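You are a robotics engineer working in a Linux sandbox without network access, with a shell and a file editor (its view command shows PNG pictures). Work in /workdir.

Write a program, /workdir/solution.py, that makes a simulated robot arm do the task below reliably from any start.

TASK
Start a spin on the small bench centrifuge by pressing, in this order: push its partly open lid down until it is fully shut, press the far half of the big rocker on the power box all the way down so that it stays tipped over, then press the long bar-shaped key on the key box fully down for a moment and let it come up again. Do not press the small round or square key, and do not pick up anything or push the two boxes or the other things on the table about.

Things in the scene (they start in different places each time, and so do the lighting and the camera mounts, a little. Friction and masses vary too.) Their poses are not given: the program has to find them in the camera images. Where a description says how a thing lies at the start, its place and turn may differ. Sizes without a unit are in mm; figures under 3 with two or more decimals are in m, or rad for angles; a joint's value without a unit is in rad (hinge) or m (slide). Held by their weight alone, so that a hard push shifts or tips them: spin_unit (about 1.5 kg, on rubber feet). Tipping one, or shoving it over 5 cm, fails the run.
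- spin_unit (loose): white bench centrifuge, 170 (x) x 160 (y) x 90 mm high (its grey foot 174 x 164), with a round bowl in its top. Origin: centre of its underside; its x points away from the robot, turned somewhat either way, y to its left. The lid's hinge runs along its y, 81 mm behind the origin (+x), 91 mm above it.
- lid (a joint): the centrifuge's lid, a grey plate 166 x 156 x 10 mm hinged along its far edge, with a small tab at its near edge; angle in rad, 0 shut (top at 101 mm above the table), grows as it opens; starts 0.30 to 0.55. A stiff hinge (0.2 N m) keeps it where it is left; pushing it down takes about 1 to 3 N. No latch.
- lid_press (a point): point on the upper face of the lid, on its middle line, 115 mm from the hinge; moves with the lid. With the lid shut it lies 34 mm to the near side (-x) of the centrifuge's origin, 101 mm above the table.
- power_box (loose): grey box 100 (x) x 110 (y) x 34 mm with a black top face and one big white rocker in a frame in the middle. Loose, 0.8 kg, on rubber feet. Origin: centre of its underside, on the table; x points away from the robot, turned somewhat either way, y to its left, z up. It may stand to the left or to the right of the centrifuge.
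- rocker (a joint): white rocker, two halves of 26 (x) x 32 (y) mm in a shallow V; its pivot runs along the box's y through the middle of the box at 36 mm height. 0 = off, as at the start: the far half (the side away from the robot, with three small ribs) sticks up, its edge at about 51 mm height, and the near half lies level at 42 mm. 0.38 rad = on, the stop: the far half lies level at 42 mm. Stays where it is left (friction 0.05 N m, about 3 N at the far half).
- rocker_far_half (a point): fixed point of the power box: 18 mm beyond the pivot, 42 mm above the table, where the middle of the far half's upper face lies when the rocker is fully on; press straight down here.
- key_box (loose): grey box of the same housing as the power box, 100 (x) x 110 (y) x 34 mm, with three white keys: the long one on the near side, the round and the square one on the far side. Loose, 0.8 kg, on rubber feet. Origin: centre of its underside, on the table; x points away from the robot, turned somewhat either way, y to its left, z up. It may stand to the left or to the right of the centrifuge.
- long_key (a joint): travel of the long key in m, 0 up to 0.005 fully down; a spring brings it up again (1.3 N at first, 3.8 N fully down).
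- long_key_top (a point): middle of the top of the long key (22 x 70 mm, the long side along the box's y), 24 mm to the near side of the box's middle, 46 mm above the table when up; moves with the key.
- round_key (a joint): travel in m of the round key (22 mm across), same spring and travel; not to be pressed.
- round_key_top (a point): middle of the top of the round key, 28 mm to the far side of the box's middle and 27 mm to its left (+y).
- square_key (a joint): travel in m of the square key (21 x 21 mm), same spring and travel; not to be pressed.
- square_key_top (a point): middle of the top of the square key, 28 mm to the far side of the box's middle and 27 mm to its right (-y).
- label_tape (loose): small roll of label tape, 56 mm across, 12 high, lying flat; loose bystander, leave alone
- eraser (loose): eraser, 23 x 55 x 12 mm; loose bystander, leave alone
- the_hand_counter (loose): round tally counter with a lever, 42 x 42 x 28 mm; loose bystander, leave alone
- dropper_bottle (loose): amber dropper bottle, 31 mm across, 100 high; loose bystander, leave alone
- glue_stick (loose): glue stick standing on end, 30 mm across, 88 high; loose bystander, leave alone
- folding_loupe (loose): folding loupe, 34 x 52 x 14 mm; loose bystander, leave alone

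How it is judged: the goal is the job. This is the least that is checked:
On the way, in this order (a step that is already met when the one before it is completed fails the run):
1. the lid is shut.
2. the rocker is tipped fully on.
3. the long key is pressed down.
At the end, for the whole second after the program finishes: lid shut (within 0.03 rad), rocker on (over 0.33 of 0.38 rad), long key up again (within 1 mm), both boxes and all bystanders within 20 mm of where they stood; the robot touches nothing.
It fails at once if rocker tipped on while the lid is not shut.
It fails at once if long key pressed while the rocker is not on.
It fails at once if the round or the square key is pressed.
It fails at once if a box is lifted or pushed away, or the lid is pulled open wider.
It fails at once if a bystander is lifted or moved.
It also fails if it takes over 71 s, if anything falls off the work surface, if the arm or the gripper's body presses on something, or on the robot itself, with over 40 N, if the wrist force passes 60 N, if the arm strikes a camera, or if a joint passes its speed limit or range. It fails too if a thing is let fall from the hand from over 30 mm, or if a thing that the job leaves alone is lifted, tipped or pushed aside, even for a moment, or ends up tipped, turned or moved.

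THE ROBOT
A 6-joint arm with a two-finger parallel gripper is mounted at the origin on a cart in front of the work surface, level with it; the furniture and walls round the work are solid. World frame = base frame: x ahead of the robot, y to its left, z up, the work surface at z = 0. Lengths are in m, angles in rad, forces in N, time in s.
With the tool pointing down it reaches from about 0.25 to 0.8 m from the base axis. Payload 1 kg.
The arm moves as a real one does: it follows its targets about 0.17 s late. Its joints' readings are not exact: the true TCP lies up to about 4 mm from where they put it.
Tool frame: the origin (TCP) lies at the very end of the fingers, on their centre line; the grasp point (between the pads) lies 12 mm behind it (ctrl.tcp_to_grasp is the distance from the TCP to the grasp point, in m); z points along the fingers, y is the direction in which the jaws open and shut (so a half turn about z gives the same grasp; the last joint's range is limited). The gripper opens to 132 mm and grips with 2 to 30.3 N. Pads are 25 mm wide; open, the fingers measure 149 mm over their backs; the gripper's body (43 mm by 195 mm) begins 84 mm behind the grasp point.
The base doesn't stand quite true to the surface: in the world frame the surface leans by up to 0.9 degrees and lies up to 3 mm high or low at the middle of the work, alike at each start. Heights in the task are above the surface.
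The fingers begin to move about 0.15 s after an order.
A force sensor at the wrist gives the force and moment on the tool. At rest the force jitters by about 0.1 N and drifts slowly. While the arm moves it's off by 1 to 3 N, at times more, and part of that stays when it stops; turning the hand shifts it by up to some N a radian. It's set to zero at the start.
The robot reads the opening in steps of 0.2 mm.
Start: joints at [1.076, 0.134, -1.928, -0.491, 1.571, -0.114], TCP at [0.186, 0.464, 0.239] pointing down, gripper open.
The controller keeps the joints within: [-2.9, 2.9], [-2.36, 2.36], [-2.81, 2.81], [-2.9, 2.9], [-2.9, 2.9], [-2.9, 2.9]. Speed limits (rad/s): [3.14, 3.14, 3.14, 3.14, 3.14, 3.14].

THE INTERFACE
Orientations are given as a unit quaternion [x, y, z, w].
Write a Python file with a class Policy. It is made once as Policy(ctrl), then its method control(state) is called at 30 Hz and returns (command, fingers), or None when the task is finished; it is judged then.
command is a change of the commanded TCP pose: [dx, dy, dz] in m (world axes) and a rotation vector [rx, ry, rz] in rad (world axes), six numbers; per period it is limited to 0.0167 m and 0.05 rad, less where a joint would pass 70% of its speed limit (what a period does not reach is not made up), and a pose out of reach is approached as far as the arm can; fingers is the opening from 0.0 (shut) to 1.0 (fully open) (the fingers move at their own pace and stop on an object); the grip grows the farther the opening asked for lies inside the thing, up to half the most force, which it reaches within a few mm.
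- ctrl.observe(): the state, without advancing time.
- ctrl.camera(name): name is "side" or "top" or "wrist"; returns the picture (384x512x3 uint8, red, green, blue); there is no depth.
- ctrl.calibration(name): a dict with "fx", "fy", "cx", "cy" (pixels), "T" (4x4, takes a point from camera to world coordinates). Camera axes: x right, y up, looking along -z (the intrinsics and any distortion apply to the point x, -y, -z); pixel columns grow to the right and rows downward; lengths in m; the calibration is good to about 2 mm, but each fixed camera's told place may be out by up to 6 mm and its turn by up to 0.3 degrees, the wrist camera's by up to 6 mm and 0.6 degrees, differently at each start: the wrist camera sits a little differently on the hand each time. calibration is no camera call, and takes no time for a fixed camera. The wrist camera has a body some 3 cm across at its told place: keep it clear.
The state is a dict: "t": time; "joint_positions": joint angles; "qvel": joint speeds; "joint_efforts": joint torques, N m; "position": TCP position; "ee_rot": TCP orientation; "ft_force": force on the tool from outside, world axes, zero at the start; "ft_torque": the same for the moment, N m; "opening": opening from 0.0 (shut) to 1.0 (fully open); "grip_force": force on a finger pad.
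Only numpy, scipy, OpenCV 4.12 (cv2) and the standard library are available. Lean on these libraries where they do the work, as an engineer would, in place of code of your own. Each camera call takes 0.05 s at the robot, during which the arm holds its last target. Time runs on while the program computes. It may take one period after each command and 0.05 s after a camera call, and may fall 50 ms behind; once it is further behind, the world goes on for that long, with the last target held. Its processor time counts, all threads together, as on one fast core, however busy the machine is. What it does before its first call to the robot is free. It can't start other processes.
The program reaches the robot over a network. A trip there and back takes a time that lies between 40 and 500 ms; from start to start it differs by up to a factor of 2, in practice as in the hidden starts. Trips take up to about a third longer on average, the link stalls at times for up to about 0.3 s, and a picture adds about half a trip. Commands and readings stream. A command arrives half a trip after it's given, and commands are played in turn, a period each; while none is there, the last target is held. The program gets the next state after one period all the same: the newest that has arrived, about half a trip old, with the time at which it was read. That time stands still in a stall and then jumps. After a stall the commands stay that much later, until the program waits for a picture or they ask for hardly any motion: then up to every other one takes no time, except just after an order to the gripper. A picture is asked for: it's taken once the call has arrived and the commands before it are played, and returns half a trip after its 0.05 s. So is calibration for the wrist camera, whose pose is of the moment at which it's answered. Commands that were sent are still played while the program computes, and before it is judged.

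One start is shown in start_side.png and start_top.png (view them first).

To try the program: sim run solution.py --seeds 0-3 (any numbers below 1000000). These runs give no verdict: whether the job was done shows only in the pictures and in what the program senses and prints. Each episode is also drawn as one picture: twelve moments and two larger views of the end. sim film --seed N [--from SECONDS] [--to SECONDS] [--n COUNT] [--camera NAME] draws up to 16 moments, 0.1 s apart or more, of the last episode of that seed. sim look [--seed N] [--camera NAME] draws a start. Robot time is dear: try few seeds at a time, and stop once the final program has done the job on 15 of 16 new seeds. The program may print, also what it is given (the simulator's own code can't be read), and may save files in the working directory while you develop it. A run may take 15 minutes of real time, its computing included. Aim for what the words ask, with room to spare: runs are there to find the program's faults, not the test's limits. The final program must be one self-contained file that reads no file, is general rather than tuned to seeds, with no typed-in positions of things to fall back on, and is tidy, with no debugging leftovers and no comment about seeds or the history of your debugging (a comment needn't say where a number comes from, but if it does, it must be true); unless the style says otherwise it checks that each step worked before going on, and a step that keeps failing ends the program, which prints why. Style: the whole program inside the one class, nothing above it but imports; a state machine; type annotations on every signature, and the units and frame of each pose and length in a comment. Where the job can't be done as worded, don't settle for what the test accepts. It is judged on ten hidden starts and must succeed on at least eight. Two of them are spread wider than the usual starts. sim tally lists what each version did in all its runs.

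View /workdir/start_side.png

View /workdir/start_top.png

```bash
cd /workdir; ls -la; sim --help; sim run --help; sim look --help; sim film --help; nproc; python3 -c "import cv2,scipy,numpy;print(cv2.__version__,scipy.__version__,numpy.__version__)"
```

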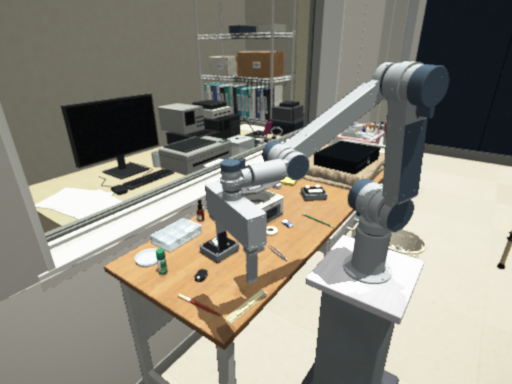

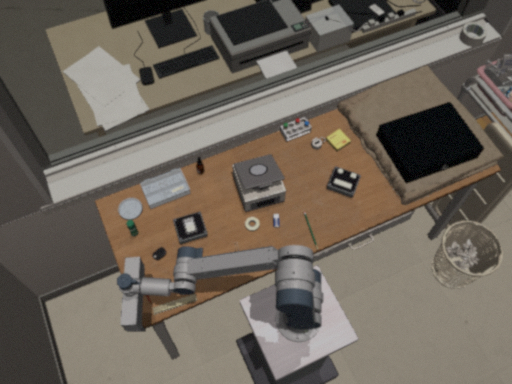

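```text
total 560
drwxr-xr-x  3 agent agent   4096 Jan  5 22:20 .
drwxr-xr-x 23 root  root    4096 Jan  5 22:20 ..
drwxr-xr-x  2 agent agent   4096 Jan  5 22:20 pics
-rw-r--r--  1 agent agent 239187 Jan  1  1970 start_side.png
-rw-r--r--  1 agent agent 315974 Jan  1  1970 start_top.png
usage: sim [-h] {run,look,film,tally} ...

positional arguments:
  {run,look,film,tally}

options:
  -h, --help            show this help message and exit
usage: sim run [-h] [--seeds SEEDS] [--film] program

positional arguments:
  program

options:
  -h, --help     show this help message and exit
  --seeds SEEDS
  --film
usage: sim look [-h] [--seed SEED] [--camera CAMERA]

options:
  -h, --help       show this help message and exit
  --seed SEED
  --camera CAMERA
usage: sim film [-h] [--seed SEED] [--from START] [--to STOP] [--n N]
                [--camera CAMERA]

options:
  -h, --help       show this help message and exit
  --seed SEED
  --from START
  --to STOP
  --n N
  --camera CAMERA
4
4.12.0 1.16.1 2.3.5
```

```bash
cd /workdir; for s in 0 1 2 3 4 5; do sim look --seed $s --camera top; done; sim look --seed 0 --camera wrist; sim look --seed 1; ls -la . pics; sim tally
```

```text
picture: /workdir/pics/look_1.png
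picture: /workdir/pics/look_2.png
picture: /workdir/pics/look_3.png
picture: /workdir/pics/look_4.png
picture: /workdir/pics/look_5.png
picture: /workdir/pics/look_6.png
picture: /workdir/pics/look_7.png
picture: /workdir/pics/look_8.png
.:
total 560
drwxr-xr-x  3 agent agent   4096 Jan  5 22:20 .
drwxr-xr-x 23 root  root    4096 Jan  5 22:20 ..
drwxr-xr-x  2 agent agent   4096 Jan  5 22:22 pics
-rw-r--r--  1 agent agent 239187 Jan  1  1970 start_side.png
-rw-r--r--  1 agent agent 315974 Jan  1  1970 start_top.png

pics:
total 2336
drwxr-xr-x 2 agent agent   4096 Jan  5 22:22 .
drwxr-xr-x 3 agent agent   4096 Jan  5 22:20 ..
-rw-r--r-- 1 agent agent 310519 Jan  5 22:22 look_1.png
-rw-r--r-- 1 agent agent 313857 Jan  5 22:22 look_2.png
-rw-r--r-- 1 agent agent 315603 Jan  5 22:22 look_3.png
-rw-r--r-- 1 agent agent 314122 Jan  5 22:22 look_4.png
-rw-r--r-- 1 agent agent 317842 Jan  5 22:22 look_5.png
-rw-r--r-- 1 agent agent 319885 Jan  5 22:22 look_6.png
-rw-r--r-- 1 agent agent 237724 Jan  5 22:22 look_7.png
-rw-r--r-- 1 agent agent 236172 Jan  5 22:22 look_8.png
no runs yet
```

```bash
cd /workdir; python3 -c "
import cv2,numpy as np
ims=[cv2.resize(cv2.imread(f'pics/look_{i}.png')[90:330,90:430],None,fx=2.2,fy=2.2,interpolation=cv2.INTER_CUBIC) for i in range(1,7)]
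cv2.imwrite('m.png',np.vstack([np.hstack(ims[i:i+2]) for i in (0,2,4)]))"
```

View /workdir/m.png

View /workdir/pics/look_7.png

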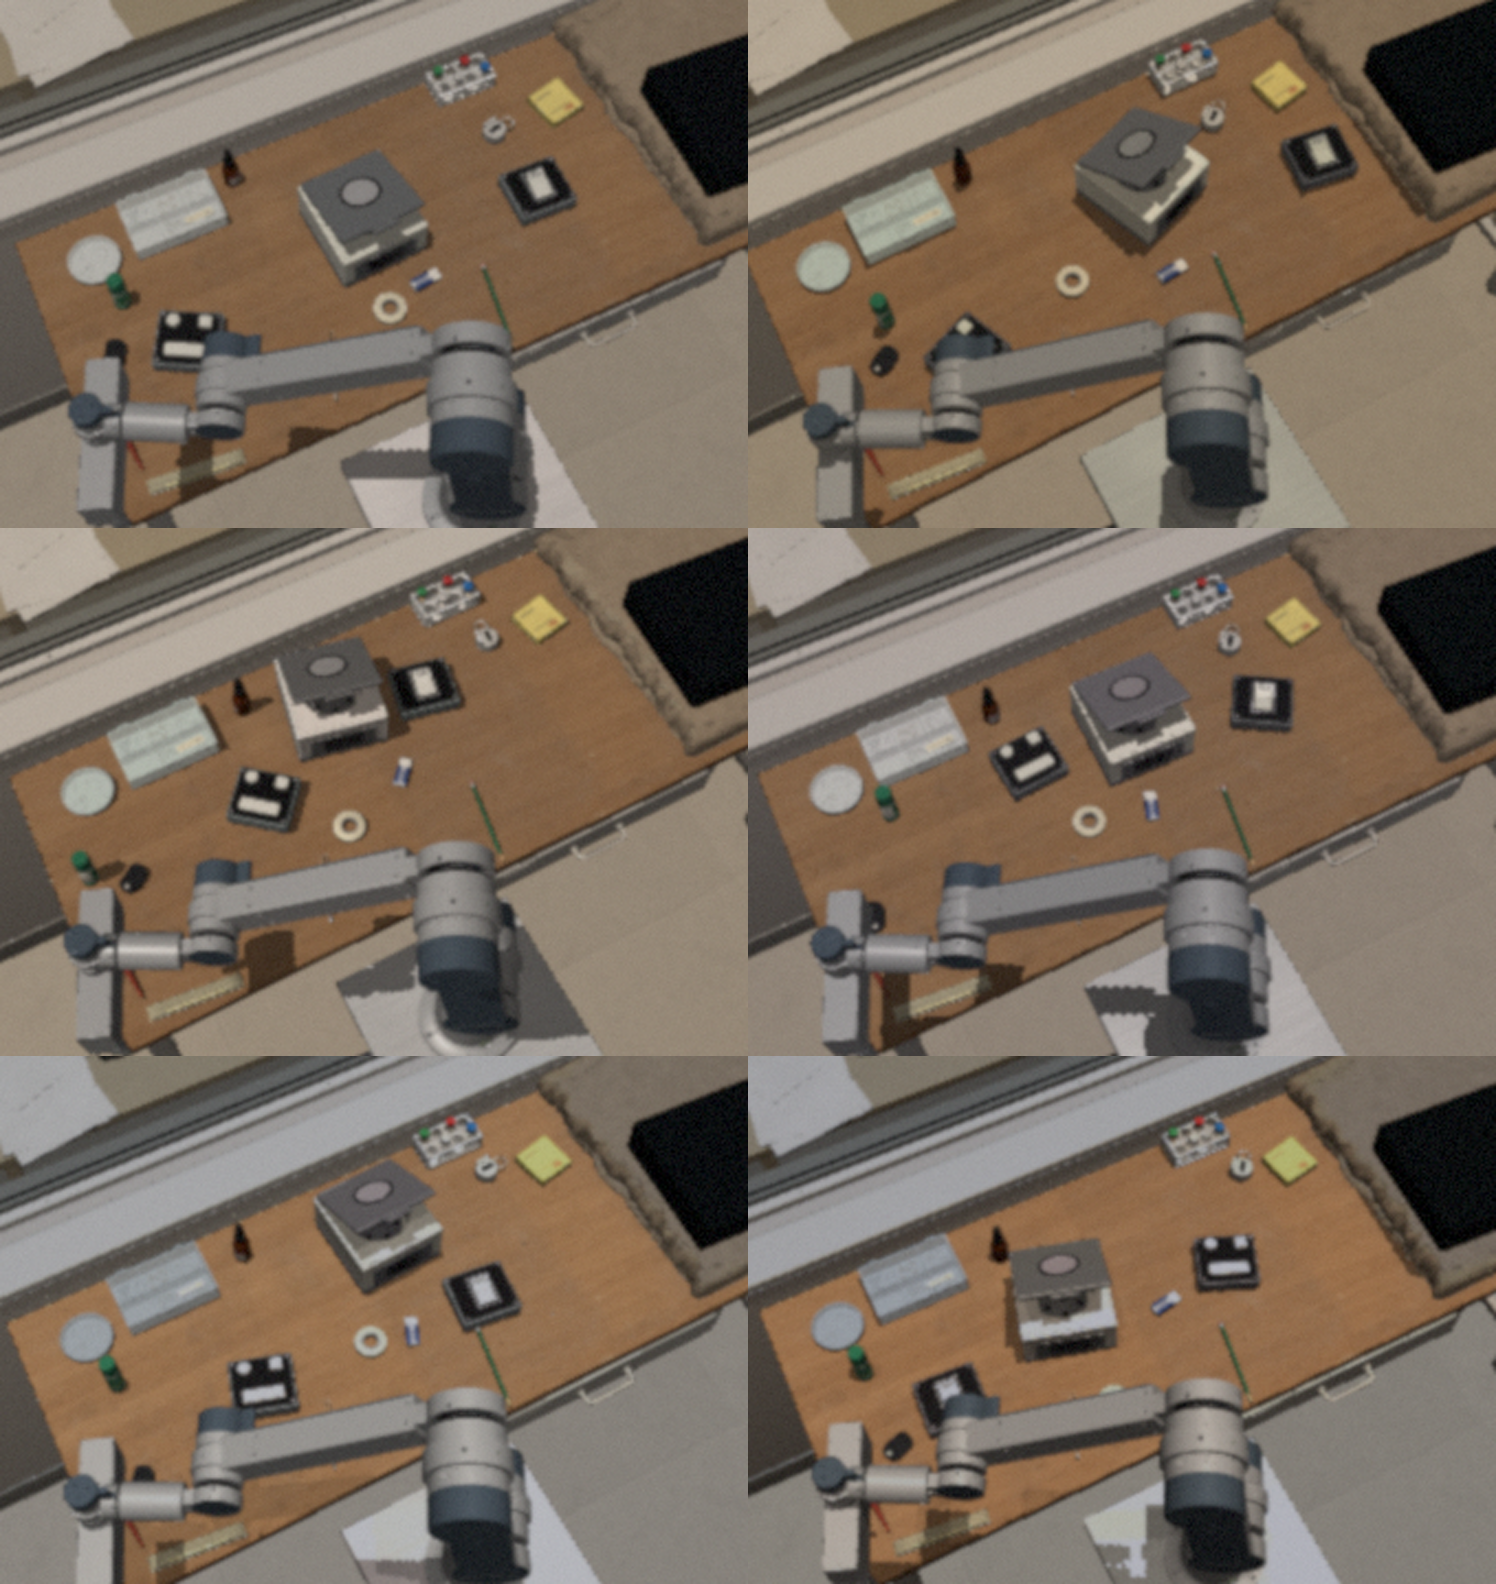

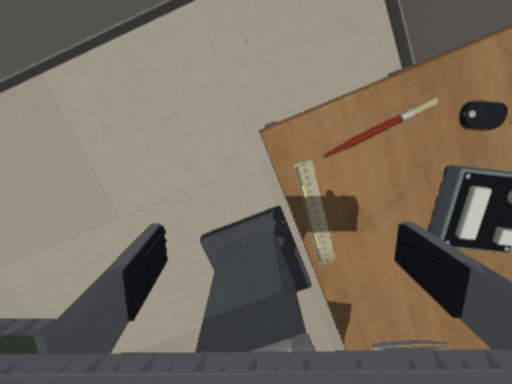

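```bash
cd /workdir; mkdir -p d; cat > probe0.py <<'E'
import numpy as np, cv2
np.set_printoptions(precision=4,suppress=True)
from scipy.spatial.transform import Rotation as R
class Policy:
    def __init__(s,c):
        s.c=c; s.n=0
        st=c.observe(); print(st)
        print(R.from_quat(st['ee_rot']).as_matrix())
        for n in ('top','side','wrist'): print(n,c.calibration(n))
        T=np.array(c.calibration('wrist')['T']); Rm=R.from_quat(st['ee_rot']).as_matrix()
        print(Rm.T@T[:3,:3],Rm.T@(T[:3,3]-st['position']))
        print([a for a in dir(c) if not a.startswith('_')])
    def control(s,st):
        s.n+=1
        if s.n%3==0: print(s.n,round(st['t'],3),st['position'],st['opening'],st['ft_force'],st['grip_force'])
        if s.n>75:
            cv2.imwrite('d/closed.png',s.c.camera('wrist')[...,::-1]); return None
        return [0,0,0.004 if s.n<=20 else 0,0,0,0],0.0
E
time sim run probe0.py --seeds 0
```

```text
seed 0: ran (4.08 s)
  peaks (forces smoothed over 0.04 s; joint_speed as a share of its limit): {'wrist_N': 0.84, 'joint_speed': 0.12}
  printed:
    {'t': 0.0, 'joint_positions': array([ 1.0762,  0.1345, -1.9293, -0.4906,  1.5708, -0.1138]), 'qvel': array([ 0.0006, -0.0004, -0.0015,  0.    , -0.0005, -0.0001]), 'joint_efforts': array([  0.1657, -12.4976,   9.4796,  -1.9252,   0.0069,   0.0017]), 'position': array([0.1856, 0.4637, 0.2376]), 'ee_rot': array([ 0.8281,  0.5605, -0.0011,  0.0005]), 'ft_force': array([0., 0., 0.]), 'ft_torque': array([-0.    , -0.0004,  0.0002]), 'grip_force': 0.0, 'opening': 1.0001517450682853}
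    [[ 0.3717  0.9284 -0.0011]
     [ 0.9284 -0.3717 -0.0021]
     [-0.0024 -0.0003 -1.    ]]
    top {'fx': 523.0273310320379, 'fy': 523.0273310320379, 'cx': 252.26692434484588, 'cy': 186.31852644068604, 'T': array([[-0.4332,  0.7767, -0.4572, -0.3935],
           [-0.9013, -0.3771,  0.2133,  0.3746],
           [-0.0067,  0.5044,  0.8634,  1.7806],
           [ 0.    ,  0.    ,  0.    ,  1.    ]])}
    side {'fx': 320.8182410136534, 'fy': 320.8182410136534, 'cx': 255.03932179510855, 'cy': 193.99640081277522, 'T': array([[-0.8298,  0.205 , -0.5191, -0.2215],
           [-0.5574, -0.3518,  0.752 ,  0.9403],
           [-0.0285,  0.9133,  0.4062,  0.6527],
           [ 0.    ,  0.    ,  0.    ,  1.    ]])}
    wrist {'fx': 287.98727000954915, 'fy': 287.98727000954915, 'cx': 250.46867752337045, 'cy': 189.8871026518255, 'T': array([[ 0.9284,  0.3601,  0.0922,  0.1958],
           [-0.3717,  0.9001,  0.2273,  0.5325],
           [-0.0011, -0.2453,  0.9694,  0.395 ],
           [ 0.    ,  0.    ,  0.    ,  1.    ]])}
    [[-0.      0.97    0.2431]
     [ 1.     -0.0002  0.0009]
     [ 0.0009  0.2431 -0.97  ]] [ 0.0673 -0.0161 -0.1576]
    ['Unreachable', 'calibration', 'camera', 'observe', 'tcp_to_grasp']
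    3 0.15 [0.1856 0.4637 0.2376] 1.0001517450682853 [-0.0166  0.0627 -0.0457] 0.0
    6 0.258 [0.1853 0.4632 0.2374] 1.0001517450682853 [ 0.0059  0.3769 -0.495 ] 0.0
    9 0.358 [0.1849 0.4624 0.2419] 0.9380121396054628 [-0.4151  0.5867 -0.5962] 0.0
    12 0.458 [0.1858 0.4641 0.2532] 0.7708270106221549 [-0.1774  0.0391  0.2466] 0.0
    15 0.55 [0.1858 0.4641 0.2619] 0.6051213960546281 [-0.2154  0.1723 -0.9383] 0.0
    18 0.658 [0.1858 0.4641 0.2736] 0.4068664643399089 [-0.3556  0.3386 -0.1072] 0.0
    21 0.717 [0.1858 0.4642 0.2804] 0.2988619119878604 [-0.4779 -0.1082 -0.394 ] 0.0
    24 0.858 [0.1859 0.4642 0.2973] 0.05030349013657056 [ 0.2629 -0.8519 -0.1918] 0.0
    27 0.958 [0.186  0.4644 0.3091] 0.005918057663125948 [-0.555  -0.2541  0.0865] 0.0
    30 1.058 [0.1862 0.4648 0.3163] 0.002959028831562974 [-0.1792  0.3101  0.305 ] 0.0
    33 1.158 [0.1859 0.4642 0.3174] 0.002959028831562974 [-0.0326 -0.0625 -0.2607] 0.0
    36 1.258 [0.1857 0.464  0.3174] 0.002959028831562974 [ 0.0513  0.0326 -0.2009] 0.0
    39 1.358 [0.1858 0.464  0.3177] 0.002959028831562974 [-0.0838  0.1194 -0.195 ] 0.0
    42 1.458 [0.1858 0.4641 0.3179] 0.002959028831562974 [-0.0134  0.0982 -0.3851] 0.0
    45 1.558 [0.1858 0.4641 0.3183] 0.002959028831562974 [-0.1929  0.1279 -0.2046] 0.0
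    48 1.65 [0.1858 0.4641 0.3185] 0.002959028831562974 [ 0.0995  0.3728 -0.1217] 0.0
    51 1.758 [0.1858 0.4642 0.3186] 0.002959028831562974 [ 0.1188  0.0734 -0.248 ] 0.0
    54 1.858 [0.1858 0.4642 0.3186] 0.002959028831562974 [-0.026   0.0267 -0.2997] 0.0
    57 1.958 [0.1858 0.4642 0.3186] 0.002959028831562974 [ 0.1155  0.1666 -0.2893] 0.0
    60 2.05 [0.1859 0.4642 0.3186] 0.002959028831562974 [ 0.0944  0.1277 -0.4019] 0.0
    63 2.158 [0.1859 0.4642 0.3186] 0.002959028831562974 [ 0.0178  0.342  -0.3029] 0.0
    66 2.258 [0.1859 0.4642 0.3186] 0.002959028831562974 [ 0.136   0.2506 -0.3749] 0.0
    69 2.358 [0.1859 0.4642 0.3186] 0.002959028831562974 [ 0.0859  0.4296 -0.3648] 0.0
    72 2.458 [0.1859 0.4642 0.3186] 0.002959028831562974 [ 0.2499  0.2691 -0.3309] 0.0
    75 2.55 [0.1859 0.4642 0.3186] 0.002959028831562974 [ 0.0899  0.2009 -0.4392] 0.0
seed 0 drawn, picture: /workdir/pics/film_1_0.png
1 run

real	0m7.800s
user	0m0.022s
sys	0m0.004s
```

View /workdir/d/closed.png

View /workdir/pics/film_1_0.png

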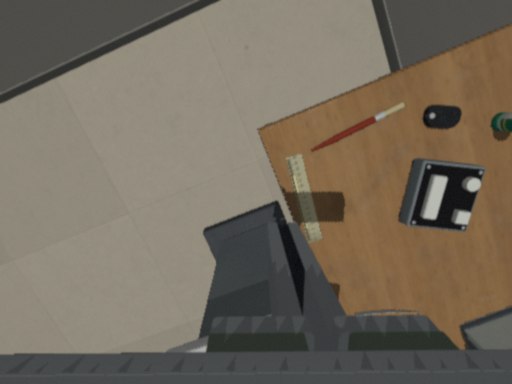

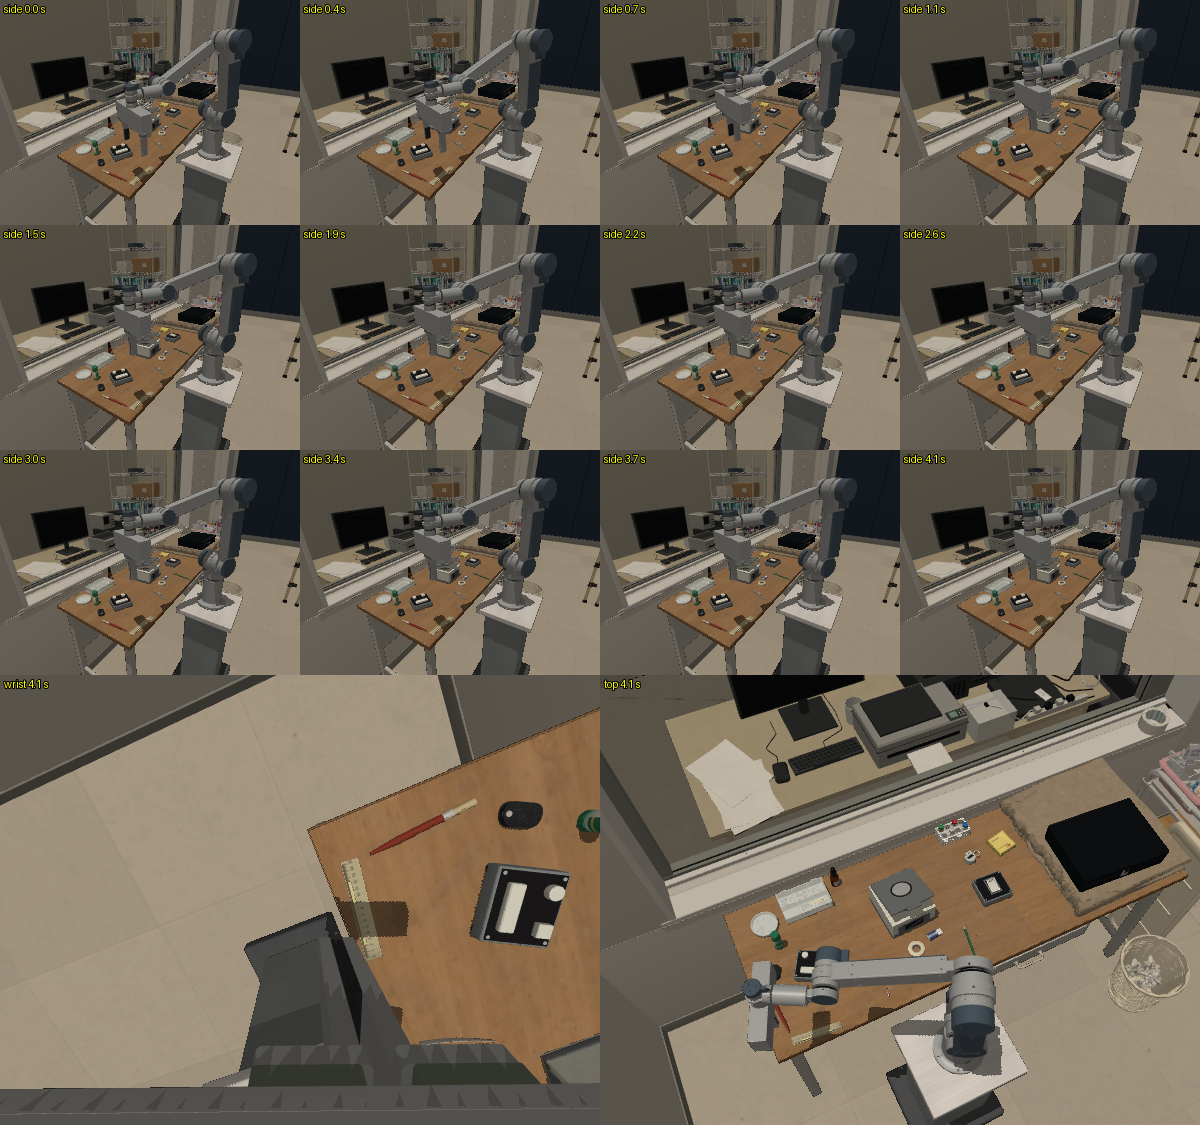

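```bash
cd /workdir; cat > rect.py <<'E'
import cv2,numpy as np
cal=dict(fx=523.027,fy=523.027,cx=252.267,cy=186.32,T=np.array([[-0.4332,0.7767,-0.4572,-0.3935],[-0.9013,-0.3771,0.2133,0.3746],[-0.0067,0.5044,0.8634,1.7806],[0,0,0,1]]))
def proj(c,P):
    q=(P-c['T'][:3,3])@c['T'][:3,:3]
    return np.stack([c['cx']+c['fx']*q[...,0]/-q[...,2],c['cy']+c['fy']*q[...,1]/q[...,2]],-1)
if __name__=='__main__':
    X,Y=np.meshgrid(np.arange(0.95,0.1,-.001),np.arange(.7,-.7,-.001),indexing='ij')
    uv=proj(cal,np.stack([X,Y,X*0+.034],-1)).astype('f4')
    o=cv2.remap(cv2.imread('pics/look_1.png'),uv,None,cv2.INTER_CUBIC)
    o[50::100]=200;o[:,::100]=200
    cv2.imwrite('m.png',o)
E
python3 rect.py
```

View /workdir/m.png

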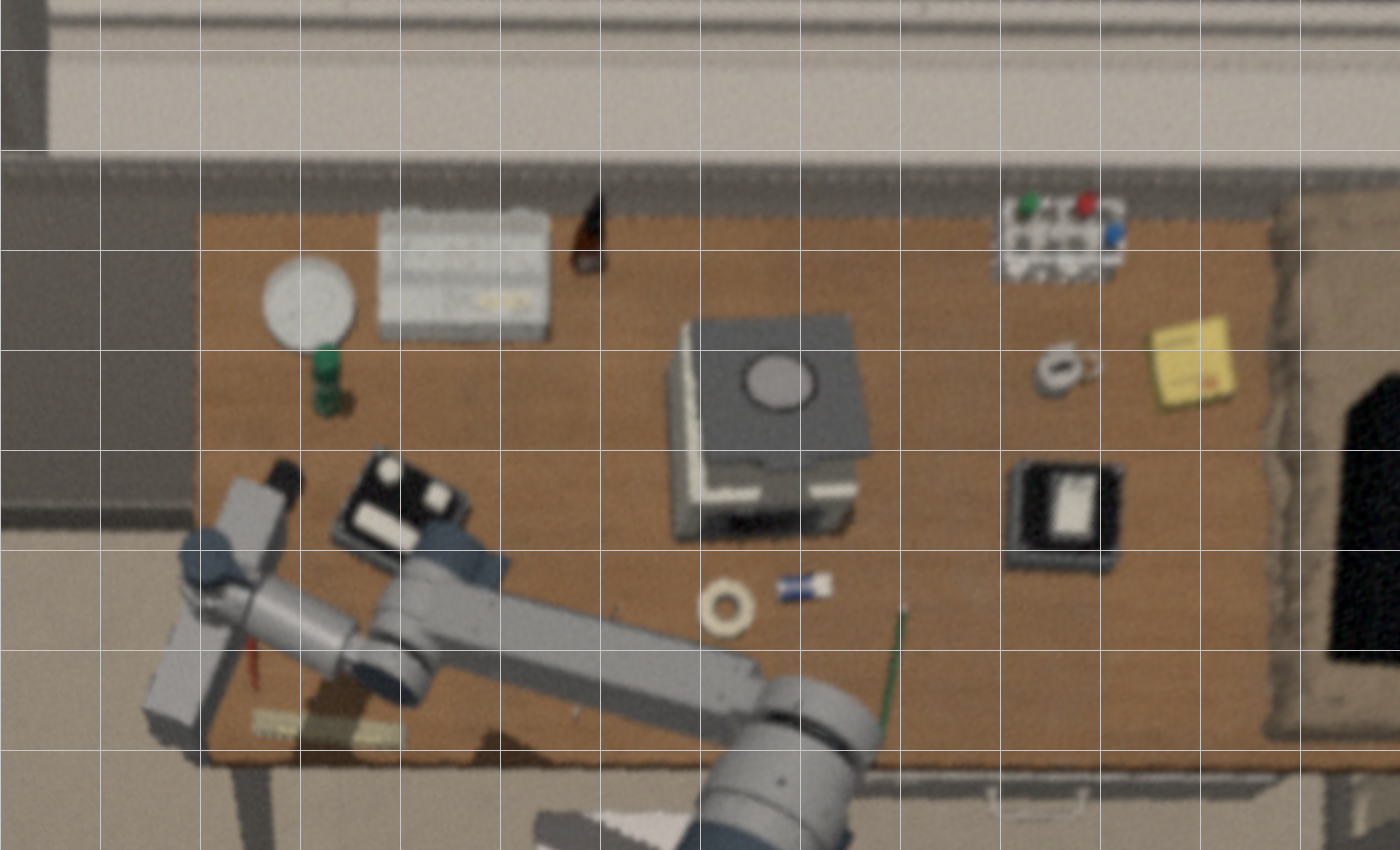

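```bash
cd /workdir; cat > probe1.py <<'E'
import numpy as np, cv2, pickle
np.set_printoptions(precision=4,suppress=True)
from scipy.spatial.transform import Rotation as R
class Policy:
    def __init__(s,c):
        s.c=c; s.st=c.observe(); s.p=np.array(s.st['position']); s.r=R.from_quat(s.st['ee_rot']); s.f=0.; s.g=s.run(); s.D=[]; s.L=[]
    def control(s,st):
        s.st=st; s.L.append(np.r_[st['t'],s.p,st['position'],st['ft_force'],st['ft_torque']])
        return next(s.g,None)
    def hold(s,n):
        for i in range(n): yield np.zeros(6),s.f
    def move(s,p,yaw,v=.3):
        r=R.from_euler('z',yaw)*R.from_euler('x',np.pi); d=np.r_[np.array(p)-s.p,(r*s.r.inv()).as_rotvec()]
        n=int(max(np.linalg.norm(d[:3])/v,np.linalg.norm(d[3:])/1.3,.3)*1.57*30)
        for w in np.diff((1-np.cos(np.linspace(0,np.pi,n+1)))/2):
            s.p=s.p+d[:3]*w
            yield d*w,s.f
        s.r=r
    def snap(s,n,cam='wrist'):
        yield from s.hold(12)
        t=s.st['t']
        im=s.c.camera(cam); cal=s.c.calibration(cam)
        yield from s.hold(1)
        s.D.append((n,im,cal,s.st)); print(n,t,s.st['t'],s.st['position']-s.p,s.st['ft_force'],s.st['joint_positions'])
    def run(s):
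        yield from s.snap('start')
        yield from s.move([0.02,.47,.28],1.4); yield from s.snap('top','top')
        yield from s.move([.36,.30,.2],0); yield from s.snap('k1')
        yield from s.move([.37,.30,.08],0); yield from s.snap('k2')
        yield from s.move([.44,.23,.08],1.57); yield from s.snap('k3')
        yield from s.move([.44,.37,.08],-1.5); yield from s.snap('k4')
        yield from s.move([.40,.30,.28],0)
        yield from s.move([.36,-.06,.3],0); yield from s.snap('c1')
        yield from s.move([.5,-.18,.24],1.57); yield from s.snap('c2')
        yield from s.move([.36,-.37,.24],0); yield from s.snap('p1')
        yield from s.move([.37,-.37,.08],0); yield from s.snap('p2')
        yield from s.move([.44,-.30,.08],-1.57); yield from s.snap('p3')
        yield from s.move([.44,-.43,.08],1.5); yield from s.snap('p4')
        yield from s.move([.44,-.37,.24],0)
        yield from s.move([.47,-.06,.24],0)
        yield from s.move([.47,-.06,.18],0)
        yield from s.hold(15); f0=s.st['ft_force'][2]
        yield from s.move([.47,-.06,.116],0,.05)
        while s.st['ft_force'][2]-f0<12 and s.p[2]>.085:
            s.p=s.p+[0,0,-.0001]; yield np.array([0,0,-.0001,0,0,0]),0.
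        yield from s.hold(30)
        yield from s.move([.47,-.06,.2],0)
        yield from s.move([.38,-.06,.2],0); yield from s.snap('c3')
        pickle.dump((s.D,np.array(s.L)),open('d/p1.pk','wb'))
E
sim run probe1.py --seeds 0; python3 -c "
import pickle,cv2,numpy as np
np.set_printoptions(precision=4,suppress=True,linewidth=200)
D,L=pickle.load(open('d/p1.pk','rb'))
ims=[d[1][...,::-1] for d in D[1:]]
cv2.imwrite('m.png',np.vstack([np.hstack(ims[i:i+3]) for i in (0,3,6,9)]))
m=(L[:,3]<.181)&(abs(L[:,2]+.06)<.001)
print(L[m][::4,[0,3,6,4,5,7,8,9]])"
```

View /workdir/m.png

```text
seed 0: ran (46.83 s)
  peaks (forces smoothed over 0.04 s; joint_speed as a share of its limit): {'wrist_N': 22.3, 'joint_speed': 0.46}
  printed:
    start 0.375 0.65 [ 0. -0. -0.] [-0.0432 -0.0004  0.0644] [ 1.0762  0.1345 -1.9293 -0.4906  1.5708 -0.1138]
    top 1.9167 2.0833 [0.0009 0.0003 0.0004] [-0.2235  0.0857 -0.2894] [ 1.4056  0.0033 -1.9312 -0.3651  1.5708  0.0069]
    k1 4.4833 4.7083 [0.     0.0007 0.001 ] [ 0.7059 -0.9975 -0.0474] [ 0.5752  0.1138 -2.0863 -0.6313  1.5692  0.5747]
    k2 5.7167 5.9583 [0.0008 0.0009 0.0018] [ 1.0633 -0.9032 -0.1278] [ 0.5633  0.4214 -2.1859 -1.0403  1.5692  0.5635]
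    k3 8.2167 8.4667 [0.0001 0.0005 0.0008] [-0.8854  0.0132  0.1726] [ 0.3671  0.4571 -2.1211 -1.0084  1.5727 -1.203 ]
    k4 12.5667 12.8 [0.0003 0.0005 0.0009] [ 0.2457 -2.2662  0.0316] [ 0.6014  0.5974 -1.8471 -0.8722  1.569   2.1014]
    c1 16.8667 17.1167 [0.     0.0009 0.0015] [ 1.0984 -0.9229  0.1628] [-0.3193 -0.3337 -2.1397 -0.2393  1.5713 -0.32  ]
    c2 19.3833 19.625 [0.0002 0.0007 0.001 ] [-0.5447  0.3615 -0.1264] [-0.4523  0.2119 -1.8247 -0.4648  1.5732 -2.0223]
    p1 21.8917 22.1333 [0.0005 0.0007 0.001 ] [ 1.049  -0.7056  0.1185] [-0.9086  0.1715 -1.8761 -0.479   1.5732 -0.909 ]
    p2 23.3667 23.6083 [ 0.0002 -0.0008  0.0025] [ 1.0783 -1.0717 -0.1261] [-0.8954  0.5007 -2.0317 -0.9657  1.5726 -0.8938]
    p3 25.8833 26.1333 [-0.0002  0.0007  0.0006] [-0.0695 -2.5516 -0.0539] [-0.7036  0.5195 -2.0023 -0.9521  1.5687  0.8657]
    p4 30.15 30.6083 [0.0003 0.0006 0.0009] [-0.2135  0.1714  0.018 ] [-0.8659  0.6722 -1.6997 -0.7995  1.5725 -2.3659]
    c3 45.2417 45.475 [0.001  0.0009 0.0004] [ 0.6582 -1.0063 -0.1861] [-0.3019 -0.1181 -2.3194 -0.6319  1.5713 -0.3031]
seed 0 drawn, picture: /workdir/pics/film_2_0.png
1 run
[[ 34.4417   0.1808   0.2397   0.4711  -0.0607   0.7052  -1.0282   0.9148]
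 [ 34.575    0.18     0.2235   0.4714  -0.0603   0.523   -1.3305   0.437 ]
 [ 34.7083   0.18     0.1999   0.4704  -0.06     0.8792  -1.2596  -0.3129]
 [ 34.8417   0.18     0.1861   0.4696  -0.0598   0.6876  -0.5762  -0.4761]
 [ 34.975    0.18     0.1835   0.4705  -0.0599   1.0342  -1.0067  -0.0933]
 [ 35.1083   0.1793   0.1825   0.4707  -0.0596   1.4175  -0.7409  -0.1333]
 [ 35.2333   0.1772   0.1816   0.4705  -0.0595   1.1102  -0.8422   0.1892]
 [ 35.375    0.1739   0.18     0.4705  -0.0595   1.1724  -0.9338   0.04  ]
 [ 35.5083   0.1694   0.1773   0.4704  -0.0595   0.9164  -1.1618   0.4177]
 [ 35.6417   0.164    0.1735   0.4703  -0.0595   1.3869  -0.8562   0.0717]
 [ 35.775    0.1579   0.1687   0.4703  -0.0595   1.339   -0.8553  -0.0648]
 [ 35.9      0.1513   0.1635   0.4703  -0.0595   0.9953  -1.0335   0.5766]
 [ 36.0417   0.1447   0.1569   0.4703  -0.0595   1.1324  -0.7079   0.4681]
 [ 36.175    0.1381   0.1504   0.4703  -0.0595   0.9049  -1.0029   0.1479]
 [ 36.3083   0.132    0.1437   0.4703  -0.0595   0.3136  -0.9651   1.2927]
 [ 36.4417   0.1266   0.1375   0.4704  -0.0595   0.0433  -0.8822   1.0518]
 [ 36.575    0.1221   0.1315   0.4703  -0.0595   0.3841  -0.7415   1.1358]
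 [ 36.7083   0.1188   0.1264   0.4702  -0.0595   0.0956  -0.9885   0.9138]
 [ 36.8417   0.1167   0.1222   0.4702  -0.0595   0.3712  -1.1462   1.2752]
 [ 36.975    0.116    0.1193   0.4702  -0.0595   0.3492  -0.757    1.1216]
 [ 37.1      0.1156   0.1177   0.4702  -0.0595   0.4122  -1.1569   1.0869]
 [ 37.2417   0.1152   0.117    0.4703  -0.0595   0.1032  -1.0688   1.0639]
 [ 37.375    0.1148   0.1166   0.4703  -0.0595   0.5204  -1.1358   1.249 ]
 [ 37.5083   0.1144   0.1161   0.4703  -0.0595   0.3439  -1.2439   0.9937]
 [ 37.6417   0.114    0.1157   0.4703  -0.0595   0.261   -1.2839   1.0136]
 [ 37.775    0.1136   0.1152   0.4703  -0.0595   0.1322  -1.2868   1.1964]
 [ 37.9      0.1132   0.1149   0.4703  -0.0595   0.0148  -1.2245   1.4135]
 [ 38.0417   0.1128   0.1144   0.4703  -0.0595   0.0196  -0.8963   1.1903]
 [ 38.175    0.1124   0.114    0.4703  -0.0595   0.1908  -1.2861   1.0496]
 [ 38.3083   0.112    0.1136   0.4703  -0.0595   0.4476  -1.1829   0.874 ]
 [ 38.4417   0.1116   0.1132   0.4703  -0.0595   0.519   -1.163    1.1328]
 [ 38.575    0.1112   0.1128   0.4703  -0.0595   0.4088  -1.0176   1.0748]
 [ 38.7083   0.1108   0.1124   0.4703  -0.0595   0.3426  -0.7963   0.9935]
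 [ 38.8417   0.1104   0.112    0.4703  -0.0595   0.2187  -1.0113   0.9137]
 [ 38.9667   0.11     0.1117   0.4703  -0.0595   0.3981  -0.7191   0.8931]
 [ 39.1083   0.1096   0.1112   0.4703  -0.0595   0.1637  -0.4805   0.8356]
 [ 39.2417   0.1092   0.1108   0.4703  -0.0595   0.082   -0.646    1.0289]
 [ 39.375    0.1088   0.1104   0.4703  -0.0595   0.0841  -0.5607   1.1116]
 [ 39.5083   0.1084   0.11     0.4703  -0.0595   0.0574  -0.7182   0.8912]
 [ 39.6417   0.108    0.1096   0.4703  -0.0595   0.3279  -0.4491   1.0212]
 [ 39.775    0.1076   0.1092   0.4703  -0.0595   0.0797  -0.736    1.2643]
 [ 39.9083   0.1072   0.1088   0.4703  -0.0595   0.1713  -0.7644   1.3369]
 [ 40.0417   0.1068   0.1084   0.4703  -0.0595   0.1298  -0.6111   0.9849]
 [ 40.175    0.1064   0.108    0.4703  -0.0595   0.2395  -0.6284   1.1229]
 [ 40.3083   0.106    0.1076   0.4703  -0.0595   0.1009  -0.7743   0.8625]
 [ 40.4417   0.1056   0.1072   0.4703  -0.0595   0.0495  -0.8286   0.9655]
 [ 40.575    0.1052   0.1068   0.4703  -0.0595   0.3173  -0.6089   1.14  ]
 [ 40.7083   0.1048   0.1064   0.4703  -0.0595   0.0612  -0.7647   1.1548]
 [ 40.8417   0.1044   0.106    0.4703  -0.0595  -0.1239  -0.5657   1.0605]
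 [ 40.975    0.104    0.1056   0.4703  -0.0595  -0.0412  -0.7266   1.0371]
 [ 41.1083   0.1036   0.1052   0.4703  -0.0595   0.0199  -0.7217   1.1048]
 [ 41.2417   0.1032   0.1048   0.4703  -0.0595   0.1713  -0.6855   1.0262]
 [ 41.375    0.1028   0.1044   0.4703  -0.0595  -0.0055  -0.7803   0.9816]
 [ 41.5083   0.1024   0.104    0.4703  -0.0595   0.0874  -0.6297   0.8013]
 [ 41.6417   0.102    0.1036   0.4703  -0.0595   0.0362  -0.726    1.0008]
 [ 41.775    0.1016   0.1032   0.4703  -0.0595  -0.0241  -0.7046   0.8815]
 [ 41.9083   0.1012   0.1028   0.4703  -0.0595   0.1253  -0.7209   0.9973]
 [ 42.0417   0.1008   0.1024   0.4703  -0.0595   0.0564  -0.874    0.9106]
 [ 42.175    0.1004   0.102    0.4703  -0.0595   0.1821  -0.9885   0.9798]
 [ 42.3083   0.1      0.1016   0.4703  -0.0595   0.0637  -1.0036   0.9383]
 [ 42.4417   0.0996   0.1012   0.4703  -0.0595  -0.1553  -1.0453   1.249 ]
 [ 42.575    0.0992   0.1008   0.4703  -0.0595  -0.5766  -0.9522   1.8928]
 [ 42.7      0.0988   0.1007   0.4703  -0.0595  -3.8076  -0.3984   6.3819]
 [ 42.8417   0.0984   0.1006   0.4704  -0.0595  -7.1908   0.2869  10.9122]
 [ 42.975    0.0983   0.1005   0.4704  -0.0595 -10.3942   0.7082  14.967 ]
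 [ 43.1083   0.0983   0.1005   0.4704  -0.0595 -12.2031   1.1728  17.1762]
 [ 43.2417   0.0983   0.1005   0.4705  -0.0595 -12.5072   1.0214  17.5651]
 [ 43.3667   0.0983   0.1005   0.4705  -0.0595 -12.5608   1.0517  17.6624]
 [ 43.5083   0.0983   0.1005   0.4705  -0.0595 -12.6301   1.1006  17.7069]
 [ 43.6417   0.0983   0.1005   0.4705  -0.0595 -12.4795   1.0887  17.8318]
 [ 43.775    0.0983   0.1005   0.4705  -0.0595 -12.427    1.063   17.7152]
 [ 43.875    0.0994   0.1005   0.4705  -0.0595 -12.5161   0.9893  17.7344]
 [ 44.0417   0.1237   0.1005   0.4705  -0.0595 -12.5321   1.0559  17.7785]
 [ 44.175    0.1649   0.1005   0.4703  -0.0595  -5.1623   0.1864  13.6312]]
```

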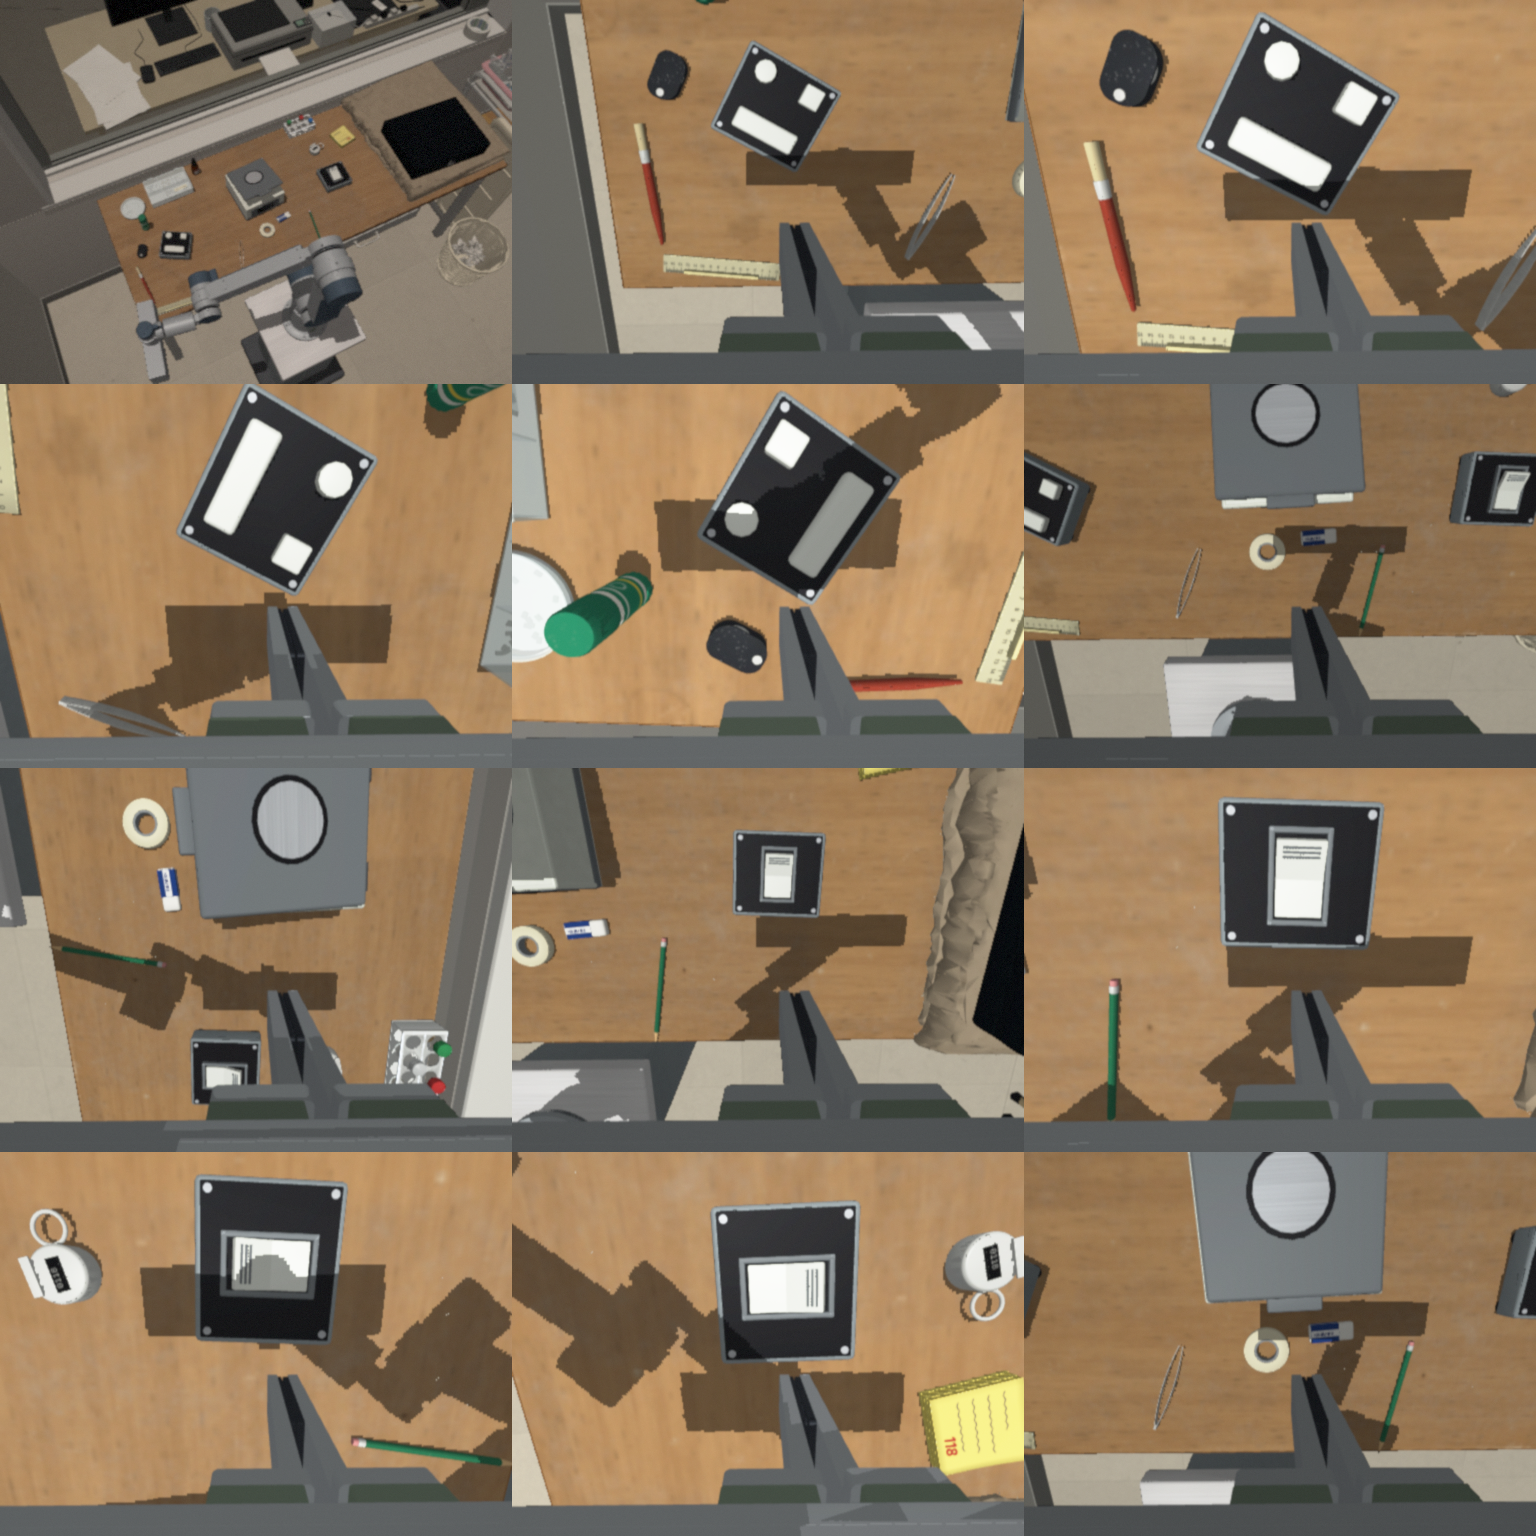

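```bash
cd /workdir; cat > meas.py <<'E'
import pickle,cv2,numpy as np
from rect import proj
D,L=pickle.load(open('d/p1.pk','rb')); D={d[0]:d for d in D}
def rect(n,x,y,z,yaw,h):
    g=np.linspace(h,-h,601);X,Y=np.meshgrid(g,g,indexing='ij');c,s=np.cos(yaw),np.sin(yaw)
    uv=proj(D[n][2],np.stack([x+c*X-s*Y,y+s*X+c*Y,X*0+z],-1)).astype('f4')
    o=cv2.remap(D[n][1][...,::-1].copy(),uv,None,cv2.INTER_CUBIC); k=int(round(.01/h*300))
    o[::k,::3]=(0,255,0);o[::3,::k]=(0,255,0);return o
a=[rect(n,.435,.298,.035,-.5,.06) for n in('k2','k3','k4')]
b=[rect(n,.44,-.368,.035,-.03,.06) for n in('p2','p3','p4')]
c=[rect('c3',.5,-.05,.101,.05,.12),rect('c1',.44,-.368,.035,-.03,.06),rect('top',.5,-.05,.09,.05,.15)]
cv2.imwrite('m.png',np.vstack([np.hstack(a),np.hstack(b),np.hstack(c)]))
E
python3 meas.py
```

View /workdir/m.png

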